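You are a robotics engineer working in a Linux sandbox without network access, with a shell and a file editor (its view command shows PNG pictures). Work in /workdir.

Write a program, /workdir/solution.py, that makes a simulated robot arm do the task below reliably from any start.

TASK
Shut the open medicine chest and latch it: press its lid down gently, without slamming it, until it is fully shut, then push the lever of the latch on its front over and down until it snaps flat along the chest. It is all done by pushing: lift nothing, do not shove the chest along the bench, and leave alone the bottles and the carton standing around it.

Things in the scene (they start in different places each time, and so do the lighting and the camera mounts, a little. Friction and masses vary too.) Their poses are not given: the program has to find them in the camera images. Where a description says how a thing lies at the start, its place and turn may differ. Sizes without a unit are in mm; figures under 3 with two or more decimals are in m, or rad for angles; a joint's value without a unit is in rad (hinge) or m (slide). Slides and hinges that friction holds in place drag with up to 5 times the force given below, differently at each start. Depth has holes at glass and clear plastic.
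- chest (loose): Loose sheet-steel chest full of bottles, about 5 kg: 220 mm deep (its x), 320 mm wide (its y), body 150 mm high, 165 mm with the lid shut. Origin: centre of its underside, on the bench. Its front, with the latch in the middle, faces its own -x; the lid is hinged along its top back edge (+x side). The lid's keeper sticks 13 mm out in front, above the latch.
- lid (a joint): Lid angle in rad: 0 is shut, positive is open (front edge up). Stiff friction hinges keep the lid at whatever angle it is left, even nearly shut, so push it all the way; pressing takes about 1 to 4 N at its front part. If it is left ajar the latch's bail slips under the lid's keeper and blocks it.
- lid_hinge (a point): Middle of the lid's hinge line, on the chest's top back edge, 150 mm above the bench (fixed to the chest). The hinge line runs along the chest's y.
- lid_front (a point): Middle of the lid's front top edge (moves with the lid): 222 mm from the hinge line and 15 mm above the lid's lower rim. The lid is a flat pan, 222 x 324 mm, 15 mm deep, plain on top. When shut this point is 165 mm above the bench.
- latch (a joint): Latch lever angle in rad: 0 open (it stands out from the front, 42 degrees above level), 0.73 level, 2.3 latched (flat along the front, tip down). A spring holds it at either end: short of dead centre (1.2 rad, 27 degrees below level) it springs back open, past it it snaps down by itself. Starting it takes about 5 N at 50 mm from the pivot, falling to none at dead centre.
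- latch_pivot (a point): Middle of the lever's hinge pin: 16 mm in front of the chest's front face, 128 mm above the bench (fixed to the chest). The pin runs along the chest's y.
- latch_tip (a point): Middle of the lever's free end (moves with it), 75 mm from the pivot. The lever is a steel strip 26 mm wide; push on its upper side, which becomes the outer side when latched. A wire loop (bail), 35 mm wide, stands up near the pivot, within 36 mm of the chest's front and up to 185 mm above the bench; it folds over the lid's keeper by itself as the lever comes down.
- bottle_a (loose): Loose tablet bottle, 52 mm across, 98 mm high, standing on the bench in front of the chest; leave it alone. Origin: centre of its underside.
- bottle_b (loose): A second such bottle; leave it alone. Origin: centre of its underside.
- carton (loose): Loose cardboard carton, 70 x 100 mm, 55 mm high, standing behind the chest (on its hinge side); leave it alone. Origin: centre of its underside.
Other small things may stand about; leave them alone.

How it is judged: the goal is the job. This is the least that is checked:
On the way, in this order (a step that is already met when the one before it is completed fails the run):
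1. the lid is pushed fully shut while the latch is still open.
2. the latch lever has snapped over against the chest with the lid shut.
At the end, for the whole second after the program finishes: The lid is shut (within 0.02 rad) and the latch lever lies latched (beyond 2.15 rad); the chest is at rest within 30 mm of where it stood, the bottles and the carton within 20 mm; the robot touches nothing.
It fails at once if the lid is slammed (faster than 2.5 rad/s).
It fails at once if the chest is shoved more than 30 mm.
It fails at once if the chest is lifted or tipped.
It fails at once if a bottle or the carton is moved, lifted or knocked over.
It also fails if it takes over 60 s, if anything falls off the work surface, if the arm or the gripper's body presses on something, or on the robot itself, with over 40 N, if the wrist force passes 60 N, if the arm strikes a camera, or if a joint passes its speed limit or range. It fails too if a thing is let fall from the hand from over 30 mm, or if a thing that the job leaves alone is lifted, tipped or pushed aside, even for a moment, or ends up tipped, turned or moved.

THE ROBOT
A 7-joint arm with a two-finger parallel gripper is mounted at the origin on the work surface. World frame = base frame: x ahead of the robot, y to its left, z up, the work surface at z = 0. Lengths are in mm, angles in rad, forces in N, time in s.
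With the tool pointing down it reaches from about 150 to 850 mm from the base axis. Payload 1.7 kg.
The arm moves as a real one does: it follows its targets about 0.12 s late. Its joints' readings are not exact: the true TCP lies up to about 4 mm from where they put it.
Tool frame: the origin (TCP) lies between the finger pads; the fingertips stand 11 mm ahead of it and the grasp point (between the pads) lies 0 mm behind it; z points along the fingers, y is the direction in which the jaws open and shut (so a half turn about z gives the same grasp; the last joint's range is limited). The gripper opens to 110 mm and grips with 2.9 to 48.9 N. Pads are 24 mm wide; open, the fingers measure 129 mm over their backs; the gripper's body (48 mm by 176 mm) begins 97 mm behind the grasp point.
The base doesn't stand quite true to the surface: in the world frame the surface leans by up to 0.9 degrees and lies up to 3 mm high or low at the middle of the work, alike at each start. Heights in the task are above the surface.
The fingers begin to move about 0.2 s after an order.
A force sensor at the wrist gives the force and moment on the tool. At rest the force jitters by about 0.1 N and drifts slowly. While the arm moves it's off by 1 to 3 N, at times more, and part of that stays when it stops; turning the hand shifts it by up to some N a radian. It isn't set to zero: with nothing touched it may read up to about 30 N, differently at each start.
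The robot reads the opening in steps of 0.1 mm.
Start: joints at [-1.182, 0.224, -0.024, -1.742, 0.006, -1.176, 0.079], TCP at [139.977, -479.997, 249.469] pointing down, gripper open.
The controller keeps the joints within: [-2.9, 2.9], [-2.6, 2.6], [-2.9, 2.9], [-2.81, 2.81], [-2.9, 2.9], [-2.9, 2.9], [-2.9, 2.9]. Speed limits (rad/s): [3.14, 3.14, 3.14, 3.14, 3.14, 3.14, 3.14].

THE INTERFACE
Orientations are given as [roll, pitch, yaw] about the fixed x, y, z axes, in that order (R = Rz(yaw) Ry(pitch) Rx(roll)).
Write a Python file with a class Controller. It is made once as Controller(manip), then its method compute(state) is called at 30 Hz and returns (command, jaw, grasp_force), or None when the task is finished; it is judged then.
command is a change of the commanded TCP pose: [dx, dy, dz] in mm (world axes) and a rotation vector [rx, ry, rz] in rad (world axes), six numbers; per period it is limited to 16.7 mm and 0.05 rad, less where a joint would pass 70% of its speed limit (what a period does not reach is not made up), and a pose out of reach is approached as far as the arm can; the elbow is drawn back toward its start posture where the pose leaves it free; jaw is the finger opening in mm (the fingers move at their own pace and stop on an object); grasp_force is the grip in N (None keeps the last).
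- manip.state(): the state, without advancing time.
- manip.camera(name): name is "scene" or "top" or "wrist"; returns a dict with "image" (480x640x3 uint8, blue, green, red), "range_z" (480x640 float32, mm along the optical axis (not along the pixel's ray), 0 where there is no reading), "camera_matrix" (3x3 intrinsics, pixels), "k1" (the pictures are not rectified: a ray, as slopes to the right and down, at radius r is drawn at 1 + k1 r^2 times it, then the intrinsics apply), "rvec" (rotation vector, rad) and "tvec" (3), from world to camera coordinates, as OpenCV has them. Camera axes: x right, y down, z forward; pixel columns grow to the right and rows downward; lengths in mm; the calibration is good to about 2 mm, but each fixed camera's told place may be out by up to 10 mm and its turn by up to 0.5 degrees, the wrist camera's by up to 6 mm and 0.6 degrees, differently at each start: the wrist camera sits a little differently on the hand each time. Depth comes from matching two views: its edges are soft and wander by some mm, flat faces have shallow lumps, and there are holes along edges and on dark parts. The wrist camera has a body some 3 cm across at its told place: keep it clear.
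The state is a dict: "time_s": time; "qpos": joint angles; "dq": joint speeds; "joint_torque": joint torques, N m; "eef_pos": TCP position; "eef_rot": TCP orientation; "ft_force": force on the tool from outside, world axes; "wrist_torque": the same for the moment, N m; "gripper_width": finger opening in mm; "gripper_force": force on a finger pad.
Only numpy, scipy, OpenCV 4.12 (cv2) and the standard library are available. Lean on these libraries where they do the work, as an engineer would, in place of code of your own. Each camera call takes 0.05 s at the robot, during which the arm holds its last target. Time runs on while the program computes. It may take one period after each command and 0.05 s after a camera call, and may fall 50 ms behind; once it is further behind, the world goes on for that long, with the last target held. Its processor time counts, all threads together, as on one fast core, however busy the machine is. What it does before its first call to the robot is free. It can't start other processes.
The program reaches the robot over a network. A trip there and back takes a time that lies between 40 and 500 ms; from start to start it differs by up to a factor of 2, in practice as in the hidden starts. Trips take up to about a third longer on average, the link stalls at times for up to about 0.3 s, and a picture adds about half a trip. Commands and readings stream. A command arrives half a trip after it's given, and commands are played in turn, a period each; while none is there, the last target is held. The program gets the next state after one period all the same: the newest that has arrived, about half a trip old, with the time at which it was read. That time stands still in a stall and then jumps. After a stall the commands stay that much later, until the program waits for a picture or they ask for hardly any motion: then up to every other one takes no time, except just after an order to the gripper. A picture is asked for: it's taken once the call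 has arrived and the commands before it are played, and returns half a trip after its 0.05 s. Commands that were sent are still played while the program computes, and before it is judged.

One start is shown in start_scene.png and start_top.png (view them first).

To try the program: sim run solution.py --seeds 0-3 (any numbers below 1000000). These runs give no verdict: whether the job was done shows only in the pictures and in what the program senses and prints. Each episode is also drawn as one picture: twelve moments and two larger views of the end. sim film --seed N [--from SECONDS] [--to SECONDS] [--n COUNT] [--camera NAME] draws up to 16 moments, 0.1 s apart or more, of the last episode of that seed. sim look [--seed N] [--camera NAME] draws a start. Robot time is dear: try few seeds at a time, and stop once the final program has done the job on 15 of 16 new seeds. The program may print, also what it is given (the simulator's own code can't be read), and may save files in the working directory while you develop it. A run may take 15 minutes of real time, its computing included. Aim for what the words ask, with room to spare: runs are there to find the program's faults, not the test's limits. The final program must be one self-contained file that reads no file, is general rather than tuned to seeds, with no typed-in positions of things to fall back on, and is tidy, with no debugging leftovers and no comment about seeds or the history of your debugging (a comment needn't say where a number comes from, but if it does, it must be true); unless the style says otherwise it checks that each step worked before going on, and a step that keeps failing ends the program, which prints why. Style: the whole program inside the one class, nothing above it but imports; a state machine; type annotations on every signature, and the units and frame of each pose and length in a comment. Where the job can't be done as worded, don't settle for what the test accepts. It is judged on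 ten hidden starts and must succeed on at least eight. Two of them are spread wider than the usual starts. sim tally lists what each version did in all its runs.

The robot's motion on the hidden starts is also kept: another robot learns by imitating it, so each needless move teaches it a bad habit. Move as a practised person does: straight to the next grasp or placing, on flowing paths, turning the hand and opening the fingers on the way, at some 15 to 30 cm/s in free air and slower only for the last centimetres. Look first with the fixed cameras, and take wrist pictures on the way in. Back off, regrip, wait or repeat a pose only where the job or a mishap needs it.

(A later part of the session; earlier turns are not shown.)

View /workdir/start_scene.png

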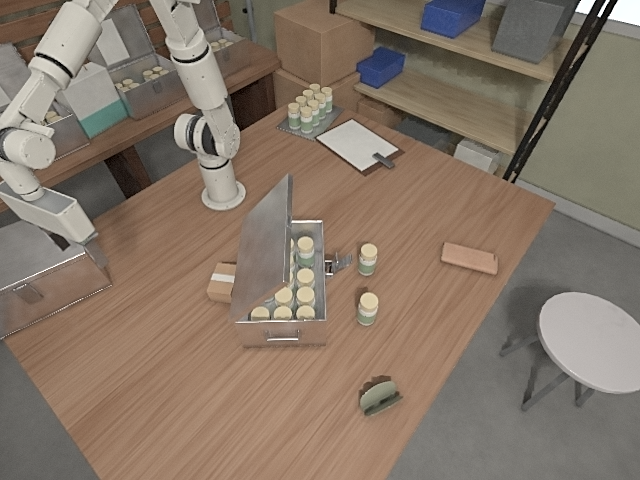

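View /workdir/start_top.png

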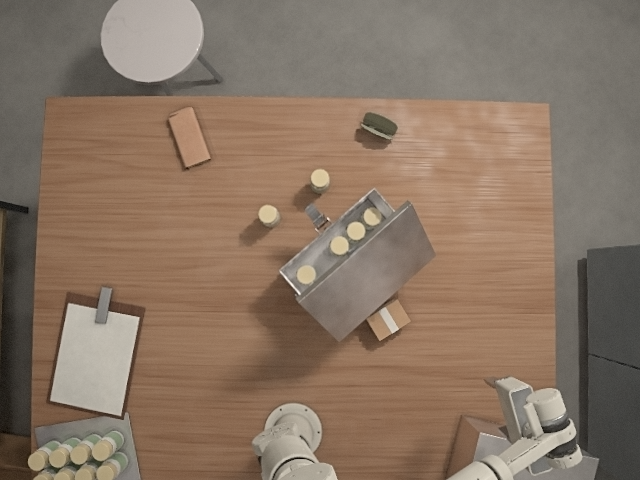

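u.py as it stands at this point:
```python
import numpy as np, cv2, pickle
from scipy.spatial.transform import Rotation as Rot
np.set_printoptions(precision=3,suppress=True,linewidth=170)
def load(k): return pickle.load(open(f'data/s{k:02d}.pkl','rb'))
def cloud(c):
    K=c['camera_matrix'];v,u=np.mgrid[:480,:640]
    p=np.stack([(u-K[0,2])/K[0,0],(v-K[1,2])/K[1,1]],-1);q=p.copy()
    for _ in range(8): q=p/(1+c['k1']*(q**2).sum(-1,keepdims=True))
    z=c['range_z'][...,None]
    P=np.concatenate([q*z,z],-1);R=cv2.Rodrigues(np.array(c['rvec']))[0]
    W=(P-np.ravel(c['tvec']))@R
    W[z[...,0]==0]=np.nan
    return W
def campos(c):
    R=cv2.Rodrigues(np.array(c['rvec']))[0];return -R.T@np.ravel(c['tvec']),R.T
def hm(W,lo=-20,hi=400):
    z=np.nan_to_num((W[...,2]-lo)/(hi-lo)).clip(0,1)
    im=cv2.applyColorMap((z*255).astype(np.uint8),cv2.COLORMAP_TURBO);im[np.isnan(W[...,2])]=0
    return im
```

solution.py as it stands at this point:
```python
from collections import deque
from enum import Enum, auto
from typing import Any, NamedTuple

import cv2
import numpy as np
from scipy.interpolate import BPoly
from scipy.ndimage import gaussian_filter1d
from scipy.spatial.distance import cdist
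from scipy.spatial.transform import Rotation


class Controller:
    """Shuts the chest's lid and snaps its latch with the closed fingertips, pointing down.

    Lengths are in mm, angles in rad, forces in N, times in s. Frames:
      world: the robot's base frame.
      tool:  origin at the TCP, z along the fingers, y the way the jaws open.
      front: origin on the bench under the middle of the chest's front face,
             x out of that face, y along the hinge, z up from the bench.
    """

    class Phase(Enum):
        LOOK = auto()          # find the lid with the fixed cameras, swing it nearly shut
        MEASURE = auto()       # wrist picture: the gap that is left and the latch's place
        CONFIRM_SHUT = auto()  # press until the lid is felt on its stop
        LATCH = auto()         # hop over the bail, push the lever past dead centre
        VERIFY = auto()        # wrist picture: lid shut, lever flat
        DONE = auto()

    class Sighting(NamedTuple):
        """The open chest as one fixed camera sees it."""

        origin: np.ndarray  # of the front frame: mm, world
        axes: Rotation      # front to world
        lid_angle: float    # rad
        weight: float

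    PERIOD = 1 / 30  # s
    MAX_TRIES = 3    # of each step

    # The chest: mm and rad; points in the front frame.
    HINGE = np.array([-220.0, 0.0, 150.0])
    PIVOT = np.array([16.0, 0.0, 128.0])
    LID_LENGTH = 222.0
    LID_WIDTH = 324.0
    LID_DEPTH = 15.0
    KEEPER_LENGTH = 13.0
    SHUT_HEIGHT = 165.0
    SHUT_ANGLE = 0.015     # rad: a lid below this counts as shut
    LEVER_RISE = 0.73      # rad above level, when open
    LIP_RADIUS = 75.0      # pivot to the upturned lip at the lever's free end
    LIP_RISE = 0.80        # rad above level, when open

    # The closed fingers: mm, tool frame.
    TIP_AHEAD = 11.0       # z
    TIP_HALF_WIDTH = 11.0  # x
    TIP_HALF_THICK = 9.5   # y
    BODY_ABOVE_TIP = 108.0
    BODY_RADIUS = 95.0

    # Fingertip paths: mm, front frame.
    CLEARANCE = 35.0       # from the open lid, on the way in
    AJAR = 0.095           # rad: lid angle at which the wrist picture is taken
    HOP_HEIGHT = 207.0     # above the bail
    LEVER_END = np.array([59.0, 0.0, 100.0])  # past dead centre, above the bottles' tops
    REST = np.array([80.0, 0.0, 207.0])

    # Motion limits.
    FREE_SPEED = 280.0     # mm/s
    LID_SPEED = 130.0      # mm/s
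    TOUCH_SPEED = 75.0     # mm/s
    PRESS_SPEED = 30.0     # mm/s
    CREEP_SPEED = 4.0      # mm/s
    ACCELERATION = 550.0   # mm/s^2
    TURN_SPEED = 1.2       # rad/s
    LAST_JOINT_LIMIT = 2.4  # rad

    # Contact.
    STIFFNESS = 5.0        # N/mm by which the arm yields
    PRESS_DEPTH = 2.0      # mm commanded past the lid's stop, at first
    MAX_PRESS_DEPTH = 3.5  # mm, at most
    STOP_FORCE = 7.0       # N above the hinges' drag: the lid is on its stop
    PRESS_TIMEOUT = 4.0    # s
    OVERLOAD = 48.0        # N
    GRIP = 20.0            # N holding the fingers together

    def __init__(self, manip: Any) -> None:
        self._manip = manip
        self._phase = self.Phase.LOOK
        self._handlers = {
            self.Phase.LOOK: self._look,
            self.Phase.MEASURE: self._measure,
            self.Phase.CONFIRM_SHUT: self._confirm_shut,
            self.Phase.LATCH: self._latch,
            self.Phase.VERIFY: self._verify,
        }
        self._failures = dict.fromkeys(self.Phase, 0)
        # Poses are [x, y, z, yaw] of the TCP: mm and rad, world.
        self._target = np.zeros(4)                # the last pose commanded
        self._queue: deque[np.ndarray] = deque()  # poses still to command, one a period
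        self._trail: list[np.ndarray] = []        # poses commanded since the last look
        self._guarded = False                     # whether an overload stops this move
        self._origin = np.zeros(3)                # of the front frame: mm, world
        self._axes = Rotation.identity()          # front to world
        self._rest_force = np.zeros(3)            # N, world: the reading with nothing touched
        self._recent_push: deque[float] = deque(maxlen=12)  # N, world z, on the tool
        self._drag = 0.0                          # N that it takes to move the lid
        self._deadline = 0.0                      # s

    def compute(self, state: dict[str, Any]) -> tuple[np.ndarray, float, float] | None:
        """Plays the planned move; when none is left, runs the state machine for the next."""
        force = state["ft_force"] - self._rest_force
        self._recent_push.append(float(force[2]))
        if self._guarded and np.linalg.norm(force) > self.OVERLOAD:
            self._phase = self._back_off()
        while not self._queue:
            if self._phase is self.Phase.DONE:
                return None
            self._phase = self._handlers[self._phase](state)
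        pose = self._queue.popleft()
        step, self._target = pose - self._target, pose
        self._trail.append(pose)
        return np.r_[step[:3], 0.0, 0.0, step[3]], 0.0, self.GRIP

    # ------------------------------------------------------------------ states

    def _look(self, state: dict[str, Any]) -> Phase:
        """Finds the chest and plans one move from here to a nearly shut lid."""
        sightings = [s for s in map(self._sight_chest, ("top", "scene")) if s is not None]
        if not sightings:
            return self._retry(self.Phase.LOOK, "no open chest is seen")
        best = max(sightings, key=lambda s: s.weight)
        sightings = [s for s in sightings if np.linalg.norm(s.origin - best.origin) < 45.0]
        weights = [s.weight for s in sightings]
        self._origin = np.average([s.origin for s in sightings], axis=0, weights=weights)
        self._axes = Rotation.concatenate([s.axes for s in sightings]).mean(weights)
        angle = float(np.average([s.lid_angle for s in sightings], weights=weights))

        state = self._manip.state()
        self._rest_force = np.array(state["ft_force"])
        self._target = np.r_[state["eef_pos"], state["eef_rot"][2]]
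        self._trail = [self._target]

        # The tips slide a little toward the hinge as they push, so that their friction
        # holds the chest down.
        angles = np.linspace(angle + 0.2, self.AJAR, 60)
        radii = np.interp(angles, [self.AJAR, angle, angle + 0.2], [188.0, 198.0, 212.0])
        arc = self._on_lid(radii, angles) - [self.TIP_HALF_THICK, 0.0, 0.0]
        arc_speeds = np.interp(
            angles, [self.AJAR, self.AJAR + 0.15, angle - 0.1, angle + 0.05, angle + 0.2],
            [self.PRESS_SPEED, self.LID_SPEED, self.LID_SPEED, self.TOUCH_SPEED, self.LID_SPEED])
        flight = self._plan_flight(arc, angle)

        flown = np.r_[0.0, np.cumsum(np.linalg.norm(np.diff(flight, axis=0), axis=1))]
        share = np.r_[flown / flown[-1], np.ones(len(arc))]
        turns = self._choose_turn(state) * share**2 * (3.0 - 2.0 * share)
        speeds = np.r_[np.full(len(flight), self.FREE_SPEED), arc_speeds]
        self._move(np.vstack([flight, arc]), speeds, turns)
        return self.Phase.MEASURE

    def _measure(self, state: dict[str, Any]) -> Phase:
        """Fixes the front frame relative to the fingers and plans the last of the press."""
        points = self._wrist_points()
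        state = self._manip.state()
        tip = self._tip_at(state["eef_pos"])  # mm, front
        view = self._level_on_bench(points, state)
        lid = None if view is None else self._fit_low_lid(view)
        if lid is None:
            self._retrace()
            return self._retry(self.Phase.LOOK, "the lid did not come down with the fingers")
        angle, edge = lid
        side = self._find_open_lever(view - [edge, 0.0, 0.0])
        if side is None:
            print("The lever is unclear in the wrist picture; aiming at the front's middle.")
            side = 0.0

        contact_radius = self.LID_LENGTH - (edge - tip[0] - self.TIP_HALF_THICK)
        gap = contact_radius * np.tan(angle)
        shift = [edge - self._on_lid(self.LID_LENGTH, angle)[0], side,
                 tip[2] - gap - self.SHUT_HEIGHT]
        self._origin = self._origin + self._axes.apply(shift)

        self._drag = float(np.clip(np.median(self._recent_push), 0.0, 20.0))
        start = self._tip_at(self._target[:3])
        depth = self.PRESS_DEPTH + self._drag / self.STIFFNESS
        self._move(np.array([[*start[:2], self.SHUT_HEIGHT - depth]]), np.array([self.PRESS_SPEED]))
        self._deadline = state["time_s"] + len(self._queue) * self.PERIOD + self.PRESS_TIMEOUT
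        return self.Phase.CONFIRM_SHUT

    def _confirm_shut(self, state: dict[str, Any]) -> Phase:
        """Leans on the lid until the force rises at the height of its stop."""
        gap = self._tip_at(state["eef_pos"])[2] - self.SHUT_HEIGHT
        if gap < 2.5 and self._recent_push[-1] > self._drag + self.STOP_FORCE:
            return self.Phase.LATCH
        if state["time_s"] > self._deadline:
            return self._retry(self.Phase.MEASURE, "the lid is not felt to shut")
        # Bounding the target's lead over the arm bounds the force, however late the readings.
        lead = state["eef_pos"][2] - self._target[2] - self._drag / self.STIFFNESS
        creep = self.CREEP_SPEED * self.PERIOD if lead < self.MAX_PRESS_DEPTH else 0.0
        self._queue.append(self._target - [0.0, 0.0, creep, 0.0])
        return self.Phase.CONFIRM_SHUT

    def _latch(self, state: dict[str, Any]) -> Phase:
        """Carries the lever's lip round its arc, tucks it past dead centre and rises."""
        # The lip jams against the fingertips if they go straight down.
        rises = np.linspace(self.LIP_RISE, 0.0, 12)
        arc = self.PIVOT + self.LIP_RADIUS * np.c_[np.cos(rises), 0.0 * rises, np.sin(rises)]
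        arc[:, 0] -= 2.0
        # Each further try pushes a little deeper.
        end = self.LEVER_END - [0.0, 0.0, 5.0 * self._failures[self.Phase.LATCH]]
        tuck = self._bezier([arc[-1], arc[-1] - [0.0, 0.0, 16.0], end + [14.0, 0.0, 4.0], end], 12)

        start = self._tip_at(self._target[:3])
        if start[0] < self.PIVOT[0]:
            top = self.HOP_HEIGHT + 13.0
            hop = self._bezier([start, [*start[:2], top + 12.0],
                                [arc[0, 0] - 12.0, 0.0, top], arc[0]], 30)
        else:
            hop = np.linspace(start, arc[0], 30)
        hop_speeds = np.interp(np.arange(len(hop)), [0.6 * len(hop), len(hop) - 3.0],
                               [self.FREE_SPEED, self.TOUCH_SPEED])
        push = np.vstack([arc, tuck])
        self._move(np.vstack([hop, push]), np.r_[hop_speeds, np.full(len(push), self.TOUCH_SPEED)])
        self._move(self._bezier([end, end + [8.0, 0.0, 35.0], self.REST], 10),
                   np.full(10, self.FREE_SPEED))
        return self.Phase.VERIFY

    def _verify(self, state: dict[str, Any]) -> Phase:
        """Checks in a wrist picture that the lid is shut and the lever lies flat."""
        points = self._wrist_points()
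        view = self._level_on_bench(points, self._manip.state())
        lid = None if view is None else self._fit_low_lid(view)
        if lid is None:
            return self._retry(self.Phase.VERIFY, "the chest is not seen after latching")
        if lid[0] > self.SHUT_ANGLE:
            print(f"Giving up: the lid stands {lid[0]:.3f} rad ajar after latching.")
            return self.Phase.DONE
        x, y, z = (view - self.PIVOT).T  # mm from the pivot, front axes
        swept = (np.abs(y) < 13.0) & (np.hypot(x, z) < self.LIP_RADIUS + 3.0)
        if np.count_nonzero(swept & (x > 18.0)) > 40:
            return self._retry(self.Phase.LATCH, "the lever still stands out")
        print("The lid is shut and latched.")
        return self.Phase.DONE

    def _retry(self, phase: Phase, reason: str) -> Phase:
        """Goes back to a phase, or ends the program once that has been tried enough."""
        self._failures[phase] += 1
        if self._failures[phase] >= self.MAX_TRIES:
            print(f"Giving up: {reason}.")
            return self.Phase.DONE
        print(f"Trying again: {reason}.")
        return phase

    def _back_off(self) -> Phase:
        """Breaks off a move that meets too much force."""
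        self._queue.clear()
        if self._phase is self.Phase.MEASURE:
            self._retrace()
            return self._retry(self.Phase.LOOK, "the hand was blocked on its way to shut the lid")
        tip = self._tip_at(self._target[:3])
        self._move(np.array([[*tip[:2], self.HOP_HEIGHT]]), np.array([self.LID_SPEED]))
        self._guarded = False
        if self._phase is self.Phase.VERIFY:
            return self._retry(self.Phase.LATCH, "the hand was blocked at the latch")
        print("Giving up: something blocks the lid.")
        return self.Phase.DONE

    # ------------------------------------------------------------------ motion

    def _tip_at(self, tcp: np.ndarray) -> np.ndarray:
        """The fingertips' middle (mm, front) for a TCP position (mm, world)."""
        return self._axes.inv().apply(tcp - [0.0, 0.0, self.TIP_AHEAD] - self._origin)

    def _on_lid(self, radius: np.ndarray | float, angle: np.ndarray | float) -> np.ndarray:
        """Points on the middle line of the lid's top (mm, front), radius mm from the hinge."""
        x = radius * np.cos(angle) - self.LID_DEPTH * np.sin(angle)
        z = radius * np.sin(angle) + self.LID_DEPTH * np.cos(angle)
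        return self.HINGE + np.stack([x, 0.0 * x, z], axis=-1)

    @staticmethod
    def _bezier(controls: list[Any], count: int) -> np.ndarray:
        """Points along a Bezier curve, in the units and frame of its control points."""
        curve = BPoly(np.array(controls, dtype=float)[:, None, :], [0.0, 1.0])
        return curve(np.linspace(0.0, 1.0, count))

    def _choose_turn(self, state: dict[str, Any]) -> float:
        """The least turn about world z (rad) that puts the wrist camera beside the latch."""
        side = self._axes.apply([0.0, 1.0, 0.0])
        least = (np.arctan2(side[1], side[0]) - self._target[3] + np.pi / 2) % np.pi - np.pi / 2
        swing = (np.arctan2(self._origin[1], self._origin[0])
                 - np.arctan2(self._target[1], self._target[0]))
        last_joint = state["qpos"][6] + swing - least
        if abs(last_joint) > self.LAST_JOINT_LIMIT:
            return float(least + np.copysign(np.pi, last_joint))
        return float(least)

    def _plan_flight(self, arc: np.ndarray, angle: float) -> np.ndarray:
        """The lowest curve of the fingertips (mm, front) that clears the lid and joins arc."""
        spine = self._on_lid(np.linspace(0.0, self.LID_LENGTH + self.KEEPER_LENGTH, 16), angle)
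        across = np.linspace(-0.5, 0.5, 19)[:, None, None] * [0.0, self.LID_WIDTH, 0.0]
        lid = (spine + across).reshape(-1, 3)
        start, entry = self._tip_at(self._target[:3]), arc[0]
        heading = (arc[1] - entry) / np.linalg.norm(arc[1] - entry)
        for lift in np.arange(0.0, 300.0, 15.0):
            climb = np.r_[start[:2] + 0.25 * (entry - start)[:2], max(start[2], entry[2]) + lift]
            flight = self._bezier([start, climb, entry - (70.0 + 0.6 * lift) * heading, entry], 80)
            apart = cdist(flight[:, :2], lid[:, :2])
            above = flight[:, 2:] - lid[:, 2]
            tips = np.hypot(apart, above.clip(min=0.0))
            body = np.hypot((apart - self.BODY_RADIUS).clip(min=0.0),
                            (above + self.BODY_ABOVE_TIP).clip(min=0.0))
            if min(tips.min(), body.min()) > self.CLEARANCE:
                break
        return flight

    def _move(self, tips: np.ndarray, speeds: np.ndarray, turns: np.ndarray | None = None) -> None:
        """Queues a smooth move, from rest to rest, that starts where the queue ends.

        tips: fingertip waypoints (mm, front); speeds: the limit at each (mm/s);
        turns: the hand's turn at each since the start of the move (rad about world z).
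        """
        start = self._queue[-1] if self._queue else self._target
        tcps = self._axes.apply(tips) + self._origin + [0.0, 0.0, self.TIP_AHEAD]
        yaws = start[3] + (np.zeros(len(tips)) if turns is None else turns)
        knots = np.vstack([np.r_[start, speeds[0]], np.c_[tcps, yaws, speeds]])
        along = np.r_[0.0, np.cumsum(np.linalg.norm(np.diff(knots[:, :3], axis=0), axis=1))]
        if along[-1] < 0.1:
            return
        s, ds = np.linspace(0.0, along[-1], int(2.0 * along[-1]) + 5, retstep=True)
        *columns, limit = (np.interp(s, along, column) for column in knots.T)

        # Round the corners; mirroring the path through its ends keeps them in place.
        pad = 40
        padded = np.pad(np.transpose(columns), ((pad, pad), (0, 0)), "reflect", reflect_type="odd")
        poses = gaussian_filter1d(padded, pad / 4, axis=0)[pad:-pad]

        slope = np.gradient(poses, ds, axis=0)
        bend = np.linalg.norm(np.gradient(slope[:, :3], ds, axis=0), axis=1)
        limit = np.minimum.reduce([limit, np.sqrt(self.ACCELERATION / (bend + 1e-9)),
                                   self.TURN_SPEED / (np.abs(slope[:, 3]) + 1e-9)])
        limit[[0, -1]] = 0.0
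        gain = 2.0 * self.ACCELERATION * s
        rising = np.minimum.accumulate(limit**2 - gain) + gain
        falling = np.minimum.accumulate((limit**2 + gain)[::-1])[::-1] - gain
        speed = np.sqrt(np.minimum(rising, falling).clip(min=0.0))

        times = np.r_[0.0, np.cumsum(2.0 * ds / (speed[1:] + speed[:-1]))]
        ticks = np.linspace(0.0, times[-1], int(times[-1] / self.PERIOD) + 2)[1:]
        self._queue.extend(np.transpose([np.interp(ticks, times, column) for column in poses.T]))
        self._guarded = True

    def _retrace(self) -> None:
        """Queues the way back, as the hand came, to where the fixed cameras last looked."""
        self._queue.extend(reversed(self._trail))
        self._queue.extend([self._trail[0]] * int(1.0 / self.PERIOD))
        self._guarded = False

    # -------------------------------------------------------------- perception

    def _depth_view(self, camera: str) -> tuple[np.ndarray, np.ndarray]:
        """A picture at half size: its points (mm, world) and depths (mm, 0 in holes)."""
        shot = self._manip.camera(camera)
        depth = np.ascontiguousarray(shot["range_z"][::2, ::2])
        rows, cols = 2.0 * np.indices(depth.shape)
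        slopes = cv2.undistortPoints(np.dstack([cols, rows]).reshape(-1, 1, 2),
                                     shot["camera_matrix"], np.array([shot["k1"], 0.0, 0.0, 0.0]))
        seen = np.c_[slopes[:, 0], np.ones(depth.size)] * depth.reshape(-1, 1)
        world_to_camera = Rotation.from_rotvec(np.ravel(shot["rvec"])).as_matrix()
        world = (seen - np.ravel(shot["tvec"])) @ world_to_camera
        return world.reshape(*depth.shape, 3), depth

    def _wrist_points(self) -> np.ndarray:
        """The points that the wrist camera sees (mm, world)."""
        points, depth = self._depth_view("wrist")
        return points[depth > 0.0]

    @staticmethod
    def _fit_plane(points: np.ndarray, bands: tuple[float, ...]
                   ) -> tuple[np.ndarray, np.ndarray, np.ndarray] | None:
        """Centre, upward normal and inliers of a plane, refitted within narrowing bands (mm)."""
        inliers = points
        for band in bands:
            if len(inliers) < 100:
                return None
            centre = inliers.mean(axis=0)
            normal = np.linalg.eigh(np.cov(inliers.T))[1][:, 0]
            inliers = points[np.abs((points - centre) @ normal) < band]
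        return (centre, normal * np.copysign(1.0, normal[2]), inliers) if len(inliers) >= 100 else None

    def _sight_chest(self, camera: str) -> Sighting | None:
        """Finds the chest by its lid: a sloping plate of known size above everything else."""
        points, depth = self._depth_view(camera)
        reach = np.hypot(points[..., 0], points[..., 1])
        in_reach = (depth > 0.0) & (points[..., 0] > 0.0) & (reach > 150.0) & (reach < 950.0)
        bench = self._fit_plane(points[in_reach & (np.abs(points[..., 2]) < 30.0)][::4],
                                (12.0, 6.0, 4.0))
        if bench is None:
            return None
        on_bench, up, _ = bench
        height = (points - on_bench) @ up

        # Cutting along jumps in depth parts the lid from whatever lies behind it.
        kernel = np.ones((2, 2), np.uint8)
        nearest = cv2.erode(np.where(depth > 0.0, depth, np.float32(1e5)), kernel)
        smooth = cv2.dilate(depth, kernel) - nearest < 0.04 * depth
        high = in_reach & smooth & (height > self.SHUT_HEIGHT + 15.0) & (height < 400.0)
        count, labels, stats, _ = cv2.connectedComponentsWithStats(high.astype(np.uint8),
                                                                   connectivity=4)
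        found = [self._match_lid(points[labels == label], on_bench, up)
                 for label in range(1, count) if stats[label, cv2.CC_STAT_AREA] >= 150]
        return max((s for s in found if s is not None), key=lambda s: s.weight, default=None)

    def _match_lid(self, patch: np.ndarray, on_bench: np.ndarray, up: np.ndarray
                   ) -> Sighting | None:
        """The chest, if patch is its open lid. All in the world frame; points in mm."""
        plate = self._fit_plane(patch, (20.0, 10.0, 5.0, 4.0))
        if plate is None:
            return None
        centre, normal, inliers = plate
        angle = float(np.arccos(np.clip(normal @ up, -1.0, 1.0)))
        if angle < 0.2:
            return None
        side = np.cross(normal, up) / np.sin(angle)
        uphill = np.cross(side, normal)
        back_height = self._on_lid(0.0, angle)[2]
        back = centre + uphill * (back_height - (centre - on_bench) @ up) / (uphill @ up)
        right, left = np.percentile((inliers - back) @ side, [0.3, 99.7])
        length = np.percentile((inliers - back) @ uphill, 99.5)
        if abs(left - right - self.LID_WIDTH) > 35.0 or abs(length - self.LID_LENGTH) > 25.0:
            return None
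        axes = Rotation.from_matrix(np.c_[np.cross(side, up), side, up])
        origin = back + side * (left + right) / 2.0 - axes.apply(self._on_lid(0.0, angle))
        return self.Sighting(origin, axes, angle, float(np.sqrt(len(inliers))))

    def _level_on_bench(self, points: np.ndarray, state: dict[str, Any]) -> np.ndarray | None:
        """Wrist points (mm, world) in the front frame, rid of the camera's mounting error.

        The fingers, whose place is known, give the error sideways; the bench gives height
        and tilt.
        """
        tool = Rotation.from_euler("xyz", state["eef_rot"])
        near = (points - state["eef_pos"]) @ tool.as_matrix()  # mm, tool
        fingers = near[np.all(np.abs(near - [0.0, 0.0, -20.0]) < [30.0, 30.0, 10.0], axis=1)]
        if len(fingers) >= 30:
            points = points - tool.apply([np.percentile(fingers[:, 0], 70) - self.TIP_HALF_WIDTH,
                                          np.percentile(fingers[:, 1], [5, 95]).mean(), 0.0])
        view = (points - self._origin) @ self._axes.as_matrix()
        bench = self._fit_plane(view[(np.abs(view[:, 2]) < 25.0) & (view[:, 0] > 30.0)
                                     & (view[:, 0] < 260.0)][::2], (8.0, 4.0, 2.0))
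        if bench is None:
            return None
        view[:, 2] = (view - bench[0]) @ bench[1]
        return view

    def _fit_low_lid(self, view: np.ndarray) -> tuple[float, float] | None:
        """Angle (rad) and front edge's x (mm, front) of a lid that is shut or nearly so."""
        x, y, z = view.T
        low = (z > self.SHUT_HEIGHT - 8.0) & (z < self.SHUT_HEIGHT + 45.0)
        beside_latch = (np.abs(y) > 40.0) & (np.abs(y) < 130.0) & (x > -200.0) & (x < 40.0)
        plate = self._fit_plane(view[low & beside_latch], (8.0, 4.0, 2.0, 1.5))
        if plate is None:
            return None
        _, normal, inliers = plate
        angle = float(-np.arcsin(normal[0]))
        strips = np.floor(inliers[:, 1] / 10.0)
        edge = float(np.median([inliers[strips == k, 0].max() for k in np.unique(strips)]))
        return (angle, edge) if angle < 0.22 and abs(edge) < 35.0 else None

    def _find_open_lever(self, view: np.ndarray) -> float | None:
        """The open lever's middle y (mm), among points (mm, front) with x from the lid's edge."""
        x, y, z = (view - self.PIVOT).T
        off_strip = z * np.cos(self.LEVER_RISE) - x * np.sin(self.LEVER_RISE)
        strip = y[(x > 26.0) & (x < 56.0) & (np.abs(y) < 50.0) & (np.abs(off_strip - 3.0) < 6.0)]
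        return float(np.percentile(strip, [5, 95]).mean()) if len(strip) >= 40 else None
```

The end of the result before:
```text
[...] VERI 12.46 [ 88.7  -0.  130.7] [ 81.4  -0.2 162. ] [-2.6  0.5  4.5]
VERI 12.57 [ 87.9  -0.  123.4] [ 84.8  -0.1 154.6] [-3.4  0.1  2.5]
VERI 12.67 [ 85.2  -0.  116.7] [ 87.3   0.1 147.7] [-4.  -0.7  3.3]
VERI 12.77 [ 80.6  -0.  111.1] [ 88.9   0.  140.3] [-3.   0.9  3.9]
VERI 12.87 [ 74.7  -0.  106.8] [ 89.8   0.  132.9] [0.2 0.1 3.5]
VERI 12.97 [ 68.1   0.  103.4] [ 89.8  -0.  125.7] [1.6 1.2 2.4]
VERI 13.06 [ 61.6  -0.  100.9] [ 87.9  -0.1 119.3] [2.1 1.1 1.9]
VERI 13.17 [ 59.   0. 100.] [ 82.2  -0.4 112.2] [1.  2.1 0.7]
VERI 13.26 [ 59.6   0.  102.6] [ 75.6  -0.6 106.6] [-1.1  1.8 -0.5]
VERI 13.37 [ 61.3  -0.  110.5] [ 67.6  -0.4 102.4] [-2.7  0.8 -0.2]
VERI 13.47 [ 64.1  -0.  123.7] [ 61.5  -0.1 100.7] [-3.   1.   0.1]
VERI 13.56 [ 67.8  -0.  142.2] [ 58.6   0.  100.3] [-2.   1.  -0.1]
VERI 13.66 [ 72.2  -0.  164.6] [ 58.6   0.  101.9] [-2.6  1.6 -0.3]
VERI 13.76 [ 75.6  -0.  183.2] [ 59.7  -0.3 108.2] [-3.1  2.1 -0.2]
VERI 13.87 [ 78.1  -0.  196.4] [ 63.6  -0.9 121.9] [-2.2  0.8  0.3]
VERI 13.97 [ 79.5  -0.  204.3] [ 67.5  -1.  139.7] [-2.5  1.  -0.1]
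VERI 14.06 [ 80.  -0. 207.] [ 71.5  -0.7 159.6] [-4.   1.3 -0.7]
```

```bash
cd /workdir; cat > a4.py <<'E'
from u import *
from solution import Controller
import sys
for k in sys.argv[1:]:
    L,P,o,ax,f0=pickle.load(open(f'logs/l{int(k):02d}.pkl','rb'))
    for n,c,s,oo,aa in P:
        if n!='wrist' or not oo.any(): continue
        R=Rot.from_euler('xyz',s['eef_rot']).as_matrix();p,Rc=campos(c);tcp=p-R@[78.993,7.374,-167.515]
        Q=(cloud(c)[::2,::2].reshape(-1,3)-o)@ax.as_matrix()
        T=(cloud(c)[::2,::2].reshape(-1,3)-tcp)@R;f=T[np.all(abs(T-[0,0,-20])<[30,30,10],1)]
        x,y,z=(Q-[16,0,128]).T;sw=(abs(y)<13)&(np.hypot(x,z)<78)
        print(k,'%.2f'%s['time_s'],'pic-state',tcp-s['eef_pos'],'fingers',len(f),np.percentile(f[:,0],70).round(1),np.percentile(f[:,1],[5,95]),'out',(sw&(x>18)).sum(),'flat',(sw&(abs(x-3)<8)&(z<-25)).sum())
E
python3 a4.py 0 1 2 3
```

View /workdir/pics/film_13_8.png

```text
0 5.03 pic-state [0.03  0.208 2.209] fingers 297 8.6 [-13.987   5.584] out 926 flat 1
0 9.92 pic-state [ 0.001  0.006 -0.   ] fingers 301 8.6 [-15.146   5.624] out 1144 flat 0
0 13.68 pic-state [ 0.069  0.915 -2.735] fingers 285 8.8 [-13.337   4.981] out 0 flat 120
1 5.45 pic-state [ 0.203 -0.291  2.559] fingers 298 6.7 [-9.717 10.65 ] out 895 flat 0
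1 10.70 pic-state [-0.002 -0.     0.003] fingers 296 6.7 [-8.91  10.378] out 1149 flat 2
1 14.49 pic-state [ 0.372 -0.46  -2.547] fingers 283 6.9 [-7.686 10.646] out 4 flat 98
2 5.27 pic-state [-0.065  0.068  2.284] fingers 305 9.7 [-13.028   7.858] out 1039 flat 0
2 10.60 pic-state [0.003 0.002 0.004] fingers 296 9.7 [-13.512   7.309] out 1368 flat 0
2 14.47 pic-state [-0.457  0.202 -2.628] fingers 274 9.6 [-10.921   7.118] out 1 flat 98
3 4.72 pic-state [-0.165 -0.078  2.354] fingers 299 6.3 [-8.103 11.579] out 860 flat 1
3 9.72 pic-state [0.002 0.003 0.005] fingers 312 6.2 [-9.654 12.133] out 1081 flat 0
3 13.68 pic-state [-0.459 -0.384 -2.872] fingers 275 6.3 [-7.614 11.113] out 2 flat 93
```

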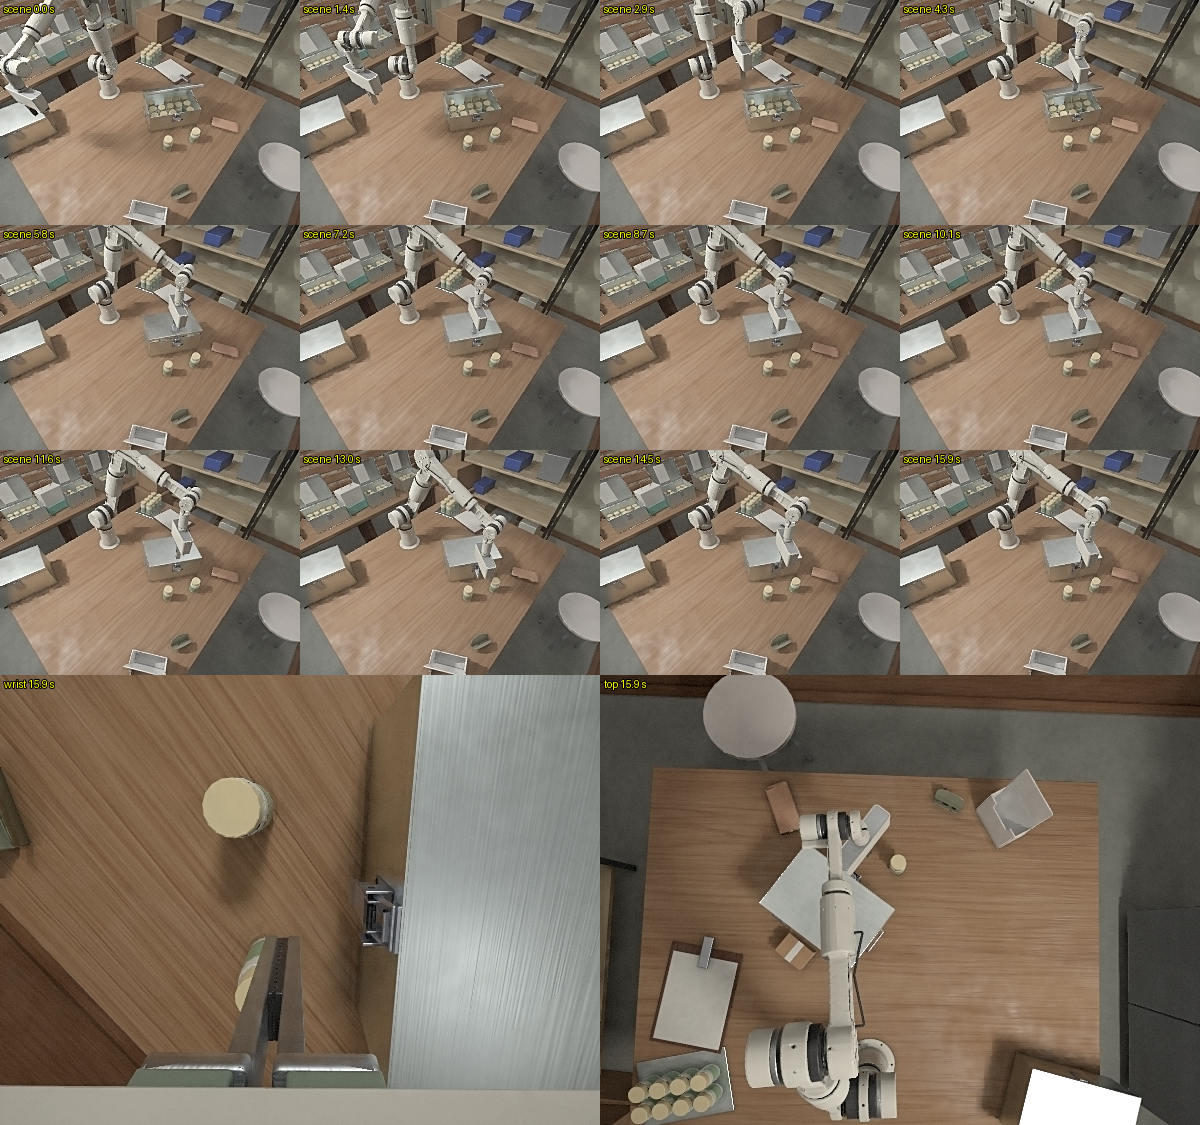

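```bash
cd /workdir; cat > ed.py <<'E'
s=open('solution.py').read()
def rep(a,b):
    global s
    assert s.count(a)==1,a
    s=s.replace(a,b)
rep('''    TIP_HALF_WIDTH = 11.0  # x
''','''    TIP_HALF_WIDTH = 9.0   # x, of the steel behind the pads
''')
rep("AJAR = 0.095 ","AJAR = 0.09  ")
rep('''        self._rest_force = np.zeros(3) ''','''        self._camera_mount = np.zeros(3)          # the wrist camera's told place: mm, tool
        self._rest_force = np.zeros(3) ''')
rep('''        state = self._manip.state()
        self._rest_force =''','''        camera = self._camera_place(self._manip.camera("wrist"))
        state = self._manip.state()
        tool = Rotation.from_euler("xyz", state["eef_rot"])
        self._camera_mount = tool.inv().apply(camera - state["eef_pos"])
        self._rest_force =''')
rep('''            angles, [self.AJAR, self.AJAR + 0.15, angle - 0.1, angle + 0.05, angle + 0.2],
            [self.PRESS_SPEED, self.LID_SPEED, self.LID_SPEED, self.TOUCH_SPEED, self.LID_SPEED])
''','''            angles, [self.AJAR, self.AJAR + 0.15, angle - 0.1, angle, angle + 0.2],
            [self.PRESS_SPEED, self.LID_SPEED, self.LID_SPEED, self.TOUCH_SPEED, 100.0])
''')
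rep('''        points = self._wrist_points()
        state = self._manip.state()
        tip = self._tip_at(state["eef_pos"])  # mm, front
        view = self._level_on_bench(points, state)
''','''        view, tip = self._wrist_view()
''')
rep('''        self._drag = float(np.clip(np.median(self._recent_push), 0.0, 20.0))
        start = self._tip_at(self._target[:3])
        depth = self.PRESS_DEPTH + self._drag / self.STIFFNESS
        self._move(np.array([[*start[:2], self.SHUT_HEIGHT - depth]]), np.array([self.PRESS_SPEED]))
''','''        if angle < self.SHUT_ANGLE / 3.0:
            return self.Phase.LATCH

        self._drag = float(np.clip(np.median(self._recent_push), 0.0, 20.0))
        # A lid that has resisted once gets only the force-limited creep of the next state.
        if not self._failures[self.Phase.MEASURE]:
            below = self._tip_at(self._target[:3])
            below[2] = self.SHUT_HEIGHT - self.PRESS_DEPTH - self._drag / self.STIFFNESS
            self._move(below[None], np.array([self.PRESS_SPEED]))
''')
rep('''self._axes.apply(shift)

''','''self._axes.apply(shift)
''')
rep('''        points = self._wrist_points()
        view = self._level_on_bench(points, self._manip.state())
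''','''        view, _ = self._wrist_view()
''')
rep('''stands out")
''','''stands out")
        if np.count_nonzero(swept & (np.abs(x - 3.0) < 9.0) & (z < -25.0)) < 15:
            return self._retry(self.Phase.VERIFY, "the lever is not seen lying along the chest")
''')
rep('''    def _depth_view(self, camera: str) -> tuple[np.ndarray, np.ndarray]:
        """A picture at half size: its points (mm, world) and depths (mm, 0 in holes)."""
        shot = self._manip.camera(camera)
''','''    @staticmethod
    def _camera_place(shot: dict[str, Any]) -> np.ndarray:
        """Where a picture is said to have been taken from (mm, world)."""
        return -Rotation.from_rotvec(np.ravel(shot["rvec"])).inv().apply(np.ravel(shot["tvec"]))

    @staticmethod
    def _unproject(shot: dict[str, Any]) -> tuple[np.ndarray, np.ndarray]:
        """A picture at half size: its points (mm, world) and depths (mm, 0 in holes)."""
''')
rep('''    def _wrist_points(self) -> np.ndarray:
        """The points that the wrist camera sees (mm, world)."""
        points, depth = self._depth_view("wrist")
        return points[depth > 0.0]

''','')
rep("self._depth_view(camera)","self._unproject(self._manip.camera(camera))")
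rep('''    def _level_on_bench(self, points: np.ndarray, state: dict[str, Any]) -> np.ndarray | None:
        """Wrist points (mm, world) in the front frame, rid of the camera's mounting error.

        The fingers, whose place is known, give the error sideways; the bench gives height
        and tilt.
        """
        tool = Rotation.from_euler("xyz", state["eef_rot"])
        near = (points - state["eef_pos"]) @ tool.as_matrix()  # mm, tool
''','''    def _wrist_view(self) -> tuple[np.ndarray | None, np.ndarray]:
        """Takes a wrist picture: its points, and the fingertips at that instant (mm, front).

        The camera's mounting error is taken out: the fingers, whose place is known, give it
        sideways; the bench gives height and tilt. Without a bench in view the points are None.
        """
        shot = self._manip.camera("wrist")
        tool = Rotation.from_euler("xyz", self._manip.state()["eef_rot"])
        # The arm is still settling, so the TCP comes from the picture's own pose.
        tcp = self._camera_place(shot) - tool.apply(self._camera_mount)  # mm, world
        points, depth = self._unproject(shot)
        points = points[depth > 0.0]
        near = (points - tcp) @ tool.as_matrix()  # mm, tool
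''')
rep('''        if bench is None:
            return None
        view[:, 2] = (view - bench[0]) @ bench[1]
        return view
''','''        if bench is None:
            return None, self._tip_at(tcp)
        view[:, 2] = (view - bench[0]) @ bench[1]
        return view, self._tip_at(tcp)
''')
rep('''        return (centre, normal * np.copysign(1.0, normal[2]), inliers) if len(inliers) >= 100 else None
''','''        if len(inliers) < 100:
            return None
        return centre, normal * np.copysign(1.0, normal[2]), inliers
''')
open('solution.py','w').write(s)
E
python3 ed.py; cat solution.py tail.txt > dbg.py; for s in 3 5 7 9; do sim run dbg.py --seeds $s; done
cat > a5.py <<'E'
from u import *
import sys
for k in sys.argv[1:]:
    L,P,o,ax,f0=pickle.load(open(f'logs/l{int(k):02d}.pkl','rb'))
    ph=np.array([l[0] for l in L]);T=ax.inv().apply(np.array([l[2]['eef_pos'] for l in L])-o-[0,0,11]);F=ax.inv().apply(np.array([l[2]['ft_force'] for l in L])-f0);q=np.array([l[2]['qpos'] for l in L])
    lid=T[:,0]<0;lid&=ph!='MEASURE';lev=(T[:,0]>45)&(ph=='VERIFY');hop=(T[:,0]>0)&(T[:,0]<45)&(ph=='VERIFY')
    print(k,'o',o.round(),'shift',ax.inv().apply(o-P[3][3]).round(1),'shut z %.1f x %.0f'%(T[lid,2].min(),T[lid][T[lid,2].argmin(),0]),'Fpress %.0f Fswing %.0f Flever %.0f'%tuple(np.linalg.norm(F[m],axis=1).max() for m in(lid,ph=='MEASURE',lev)),'hop %.0f'%T[hop,2].min(),'low',T[lev][T[lev,2].argmin()].round(1),'conf %.1fs'%((ph=='CONFIRM_SHUT').sum()/30),'|q|',abs(q).max(0).round(1))
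E
python3 a5.py 4 5 6 7
```

```text
seed 3: ran (10.33 s, 0.05 s of it while the program computed)
  peaks (forces smoothed over 0.04 s; joint_speed as a share of its limit): {'wrist_N': 25.34, 'joint_speed': 0.18}
  printed:
    The lid is shut and latched.
    log 4 drag 3.0
seed 3 drawn, picture: /workdir/pics/film_15_3.png
1 run
seed 5: ran (11.31 s)
  peaks (forces smoothed over 0.04 s; joint_speed as a share of its limit): {'wrist_N': 21.98, 'joint_speed': 0.15}
  printed:
    The lid is shut and latched.
    log 5 drag 2.8
seed 5 drawn, picture: /workdir/pics/film_16_5.png
1 run
seed 7: ran (11.73 s)
  peaks (forces smoothed over 0.04 s; joint_speed as a share of its limit): {'wrist_N': 16.36, 'joint_speed': 0.14}
  printed:
    The lid is shut and latched.
    log 6 drag 3.0
seed 7 drawn, picture: /workdir/pics/film_17_7.png
1 run
seed 9: ran (11.2 s)
  peaks (forces smoothed over 0.04 s; joint_speed as a share of its limit): {'wrist_N': 18.34, 'joint_speed': 0.14}
  printed:
    The lid is shut and latched.
    log 7 drag 3.1
seed 9 drawn, picture: /workdir/pics/film_18_9.png
1 run
4 o [ 349. -260.   -1.] shift [-5.  -8.7 -4.4] shut z 165.6 x -38 Fpress 25 Fswing 5 Flever 5 hop 206 low [ 58.5  -0.  100.6] conf 0.9s |q| [1.2 0.3 0.3 2.1 0.  1.4 0.5]
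5 o [509. 137.   2.] shift [-1.7  7.8 -1. ] shut z 165.6 x -42 Fpress 23 Fswing 7 Flever 6 hop 205 low [ 58.4  -0.  100. ] conf 0.9s |q| [1.2 0.5 0.4 1.9 0.1 1.4 0.9]
6 o [ 642. -136.   -0.] shift [-3.5 -0.5 -1.8] shut z 165.6 x -40 Fpress 18 Fswing 8 Flever 6 hop 206 low [ 58.8  -0.  100. ] conf 0.8s |q| [1.2 0.7 0.5 1.7 0.1 1.5 0.5]
7 o [598.  31.   1.] shift [-3.9  8.6 -4.8] shut z 165.8 x -40 Fpress 19 Fswing 7 Flever 6 hop 206 low [ 58.    0.9 100.3] conf 1.0s |q| [1.2 0.5 0.4 1.8 0.2 1.5 0.2]
```

```bash
cd /workdir; cat > off2.py <<'E'
from u import *
import glob
from solution import Controller
class M:
    def __init__(s,d): s.d=d
    def camera(s,n): return s.d[n]
    def state(s): return s.d['state']
D=[load(k) for k in range(8)]
for f in sorted(glob.glob('logs/*'))[5:]:
    P=pickle.load(open(f,'rb'))[1];D.append({'top':P[0][1],'scene':P[1][1]})
for k,d in enumerate(D):
    c=Controller(M(d));t=c._sight_chest('top');s=c._sight_chest('scene');a=t.lid_angle
    mid=t.origin+t.axes.apply(c._on_lid(111.,a));n=t.axes.apply([-np.sin(a),0,np.cos(a)]);g=[]
    for cam in('top','scene'): v=campos(d[cam])[0]-mid;g.append(np.degrees(np.arcsin(n@v/np.linalg.norm(v))))
    print(k,'ang %.2f graze'%a,np.round(g),None if s is None else (t.axes.inv().apply(s.origin-t.origin).round(),round(s.lid_angle-a,3),round(s.weight)))
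d=load(0);rng=np.random.default_rng(0);out=[]
for i in range(400):
    c=Controller(M(d));yaw=rng.uniform(-np.pi,np.pi);a=rng.uniform(.35,1.35);ax=Rot.from_euler('z',yaw)
    o=np.array([rng.uniform(350,700),rng.uniform(-280,280),0])+ax.apply([110,0,0])
    c._sight_chest=lambda n:c.Sighting(o,ax,a,1.);c._look(d['state']);Q=np.array(c._queue)
    q7=np.arctan2(Q[:,1],Q[:,0])-Q[:,3];q7=np.unwrap(q7)
    out.append([len(Q)/30,Q[:,2].max(),np.hypot(Q[:,0],Q[:,1]).min(),np.hypot(np.hypot(Q[:,0],Q[:,1]),Q[:,2]+61).max(),abs(q7).max(),abs(np.diff(Q[:,3])).max(),Q[:,2].max()-150-222*np.sin(a)])
print(np.percentile(out,[0,5,50,95,100],axis=0))
E
python3 off2.py
```

```text
0 ang 0.97 graze [36.  9.] (array([12., -6.,  7.]), 0.018, 13)
1 ang 0.61 graze [42. 10.] (array([10., 20.,  2.]), -0.023, 17)
2 ang 1.02 graze [18. 60.] (array([13.,  7., -8.]), 0.007, 54)
3 ang 0.70 graze [53. 40.] (array([ -5.,   2., -13.]), -0.003, 41)
4 ang 1.03 graze [18. 17.] (array([ 0.,  5., 10.]), 0.0, 29)
5 ang 1.05 graze [ 27. -13.] (array([-6., -1.,  3.]), -0.045, 20)
6 ang 0.68 graze [46.  4.] None
7 ang 0.90 graze [39. 21.] (array([ -1., -12.,   3.]), -0.019, 35)
8 ang 0.74 graze [50. 51.] (array([-6., -7., 12.]), 0.003, 41)
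9 ang 1.05 graze [ 27. -13.] (array([-6., -1.,  3.]), -0.045, 20)
10 ang 0.70 graze [44. 78.] (array([ 5., 13.,  2.]), 0.002, 52)
[[  2.867 313.222 187.438 587.786   0.085   0.     13.717]
 [  3.598 320.669 291.585 587.883   0.214   0.002  21.833]
 [  4.7   373.741 410.786 704.208   0.852   0.018  68.108]
 [  6.135 429.036 492.723 856.606   2.196   0.04   85.617]
 [  7.1   459.55  499.407 963.999   2.647   0.04   94.351]]
```

```bash
cd /workdir; cat > off3.py <<'E'
from u import *
import glob
class M:
    def __init__(s,d): s.d=d
    def camera(s,n): return s.d[n]
src=open('solution.py').read()
for j in('0.04','0.08','0.16','0.5'):
    g={};exec(src.replace('< 0.04 * depth','< %s * depth'%j),g)
    for k in (0,1,5,6):
        c=g['Controller'](M(load(k)));t=c._sight_chest('top');s=c._sight_chest('scene')
        print(j,k,None if s is None else (t.axes.inv().apply(s.origin-t.origin).round(),round(s.lid_angle-t.lid_angle,3),round(s.weight)))
E
python3 off3.py
cat > f1.txt <<'E'

_B0 = Controller
class Controller(_B0):
    # faults: first sighting 90 mm too far back and 75 too high (misses the lid); first lever push too shallow
    def _sight_chest(s, cam):
        r=super()._sight_chest(cam)
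        if r is not None and not s._failures[s.Phase.LOOK]: r=r._replace(origin=r.origin+[0,0,75])
        return r
    def _latch(s, st):
        s.LEVER_END=np.array([80.,0,124]) if not s._failures[s.Phase.LATCH] else _B0.LEVER_END
        return super()._latch(st)
E
cat solution.py f1.txt tail.txt > fault.py; sim run fault.py --seeds 6
```

```text
0.04 0 (array([12., -6.,  7.]), 0.018, 13)
0.04 1 (array([10., 20.,  2.]), -0.023, 17)
0.04 5 (array([-6., -1.,  3.]), -0.045, 20)
0.04 6 None
0.08 0 (array([ 3., -8.,  7.]), -0.011, 22)
0.08 1 (array([12., 19.,  2.]), -0.017, 20)
0.08 5 (array([-6., -2.,  3.]), -0.043, 23)
0.08 6 (array([  0.,   5., -13.]), -0.046, 11)
0.16 0 (array([ 3., -8.,  7.]), -0.01, 23)
0.16 1 (array([12., 19.,  2.]), -0.016, 20)
0.16 5 (array([-6., -3.,  3.]), -0.043, 23)
0.16 6 (array([  2.,   4., -13.]), -0.04, 14)
0.5 0 (array([ 3., -8.,  7.]), -0.01, 23)
0.5 1 (array([13., 18.,  2.]), -0.016, 20)
0.5 5 (array([-6., -3.,  3.]), -0.043, 23)
0.5 6 (array([  2.,   4., -13.]), -0.037, 14)
seed 6: stopped at 7.52 s: the arm or the gripper's body pressed on something with over 40 N (7.52 s)
  peaks (forces smoothed over 0.04 s; joint_speed as a share of its limit): {'wrist_N': 43.1, 'joint_speed': 0.7}
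  printed:
    The lever is unclear in the wrist picture; aiming at the front's middle.
seed 6 drawn, picture: /workdir/pics/film_19_6.png
1 run
```

View /workdir/pics/film_19_6.png

```bash
cd /workdir; ls logs; sed -n '/def _measure/,/def _confirm/p' solution.py
```

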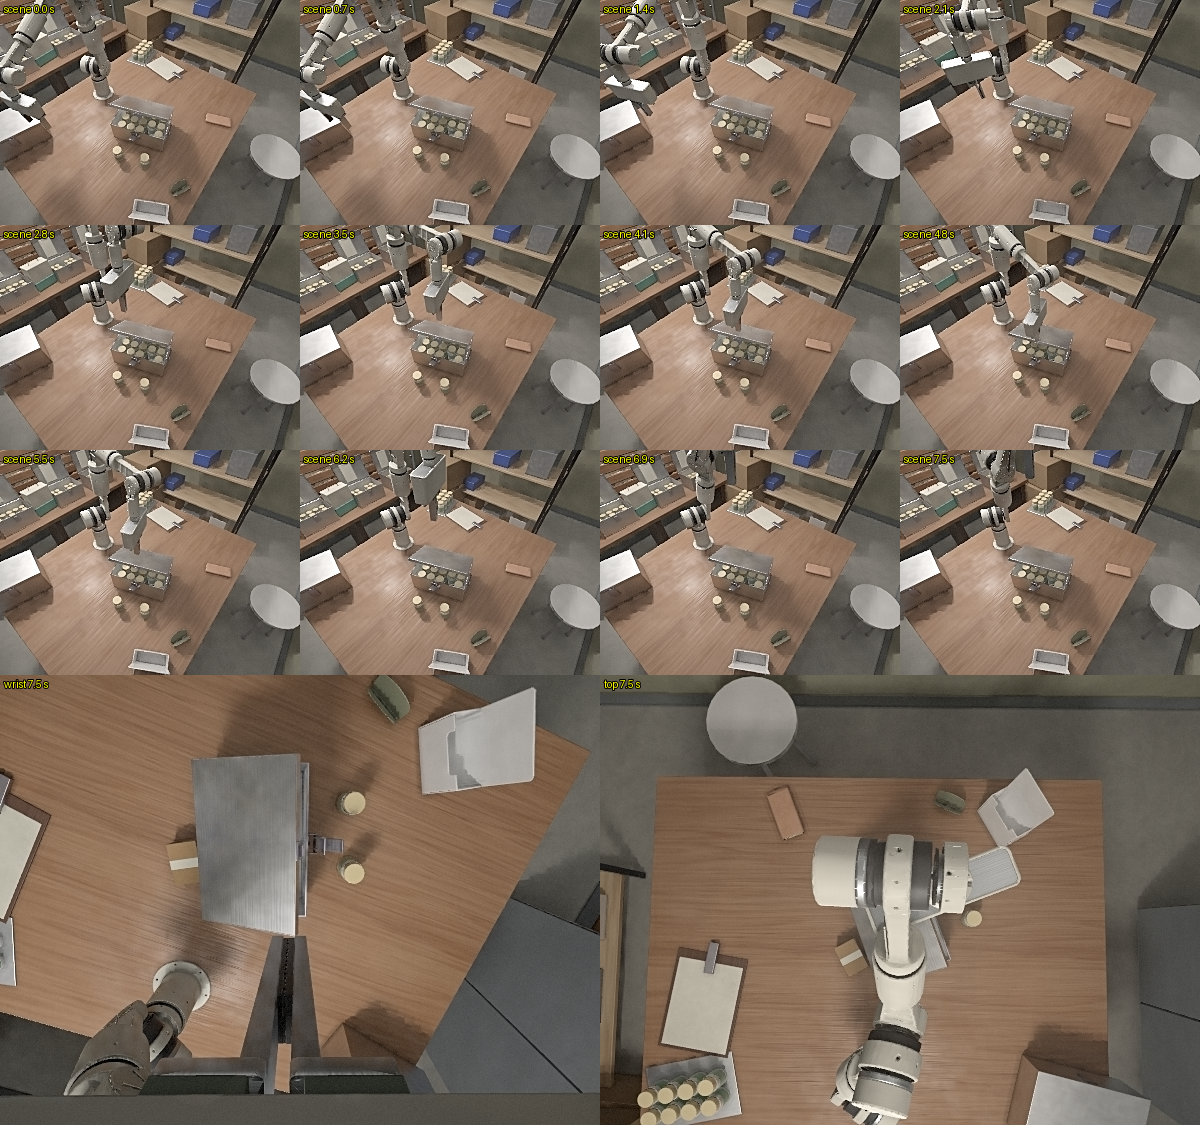

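```text
l00.pkl
l01.pkl
l02.pkl
l03.pkl
l04.pkl
l05.pkl
l06.pkl
l07.pkl
    def _measure(self, state: dict[str, Any]) -> Phase:
        """Fixes the front frame relative to the fingers and plans the last of the press."""
        view, tip = self._wrist_view()
        lid = None if view is None else self._fit_low_lid(view)
        if lid is None:
            self._retrace()
            return self._retry(self.Phase.LOOK, "the lid did not come down with the fingers")
        angle, edge = lid
        side = self._find_open_lever(view - [edge, 0.0, 0.0])
        if side is None:
            print("The lever is unclear in the wrist picture; aiming at the front's middle.")
            side = 0.0

        contact_radius = self.LID_LENGTH - (edge - tip[0] - self.TIP_HALF_THICK)
        gap = contact_radius * np.tan(angle)
        shift = [edge - self._on_lid(self.LID_LENGTH, angle)[0], side,
                 tip[2] - gap - self.SHUT_HEIGHT]
        self._origin = self._origin + self._axes.apply(shift)
        if angle < self.SHUT_ANGLE / 3.0:
            return self.Phase.LATCH

        self._drag = float(np.clip(np.median(self._recent_push), 0.0, 20.0))
        # A lid that has resisted once gets only the force-limited creep of the next state.
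        if not self._failures[self.Phase.MEASURE]:
            below = self._tip_at(self._target[:3])
            below[2] = self.SHUT_HEIGHT - self.PRESS_DEPTH - self._drag / self.STIFFNESS
            self._move(below[None], np.array([self.PRESS_SPEED]))
        self._deadline = state["time_s"] + len(self._queue) * self.PERIOD + self.PRESS_TIMEOUT
        return self.Phase.CONFIRM_SHUT

    def _confirm_shut(self, state: dict[str, Any]) -> Phase:
```

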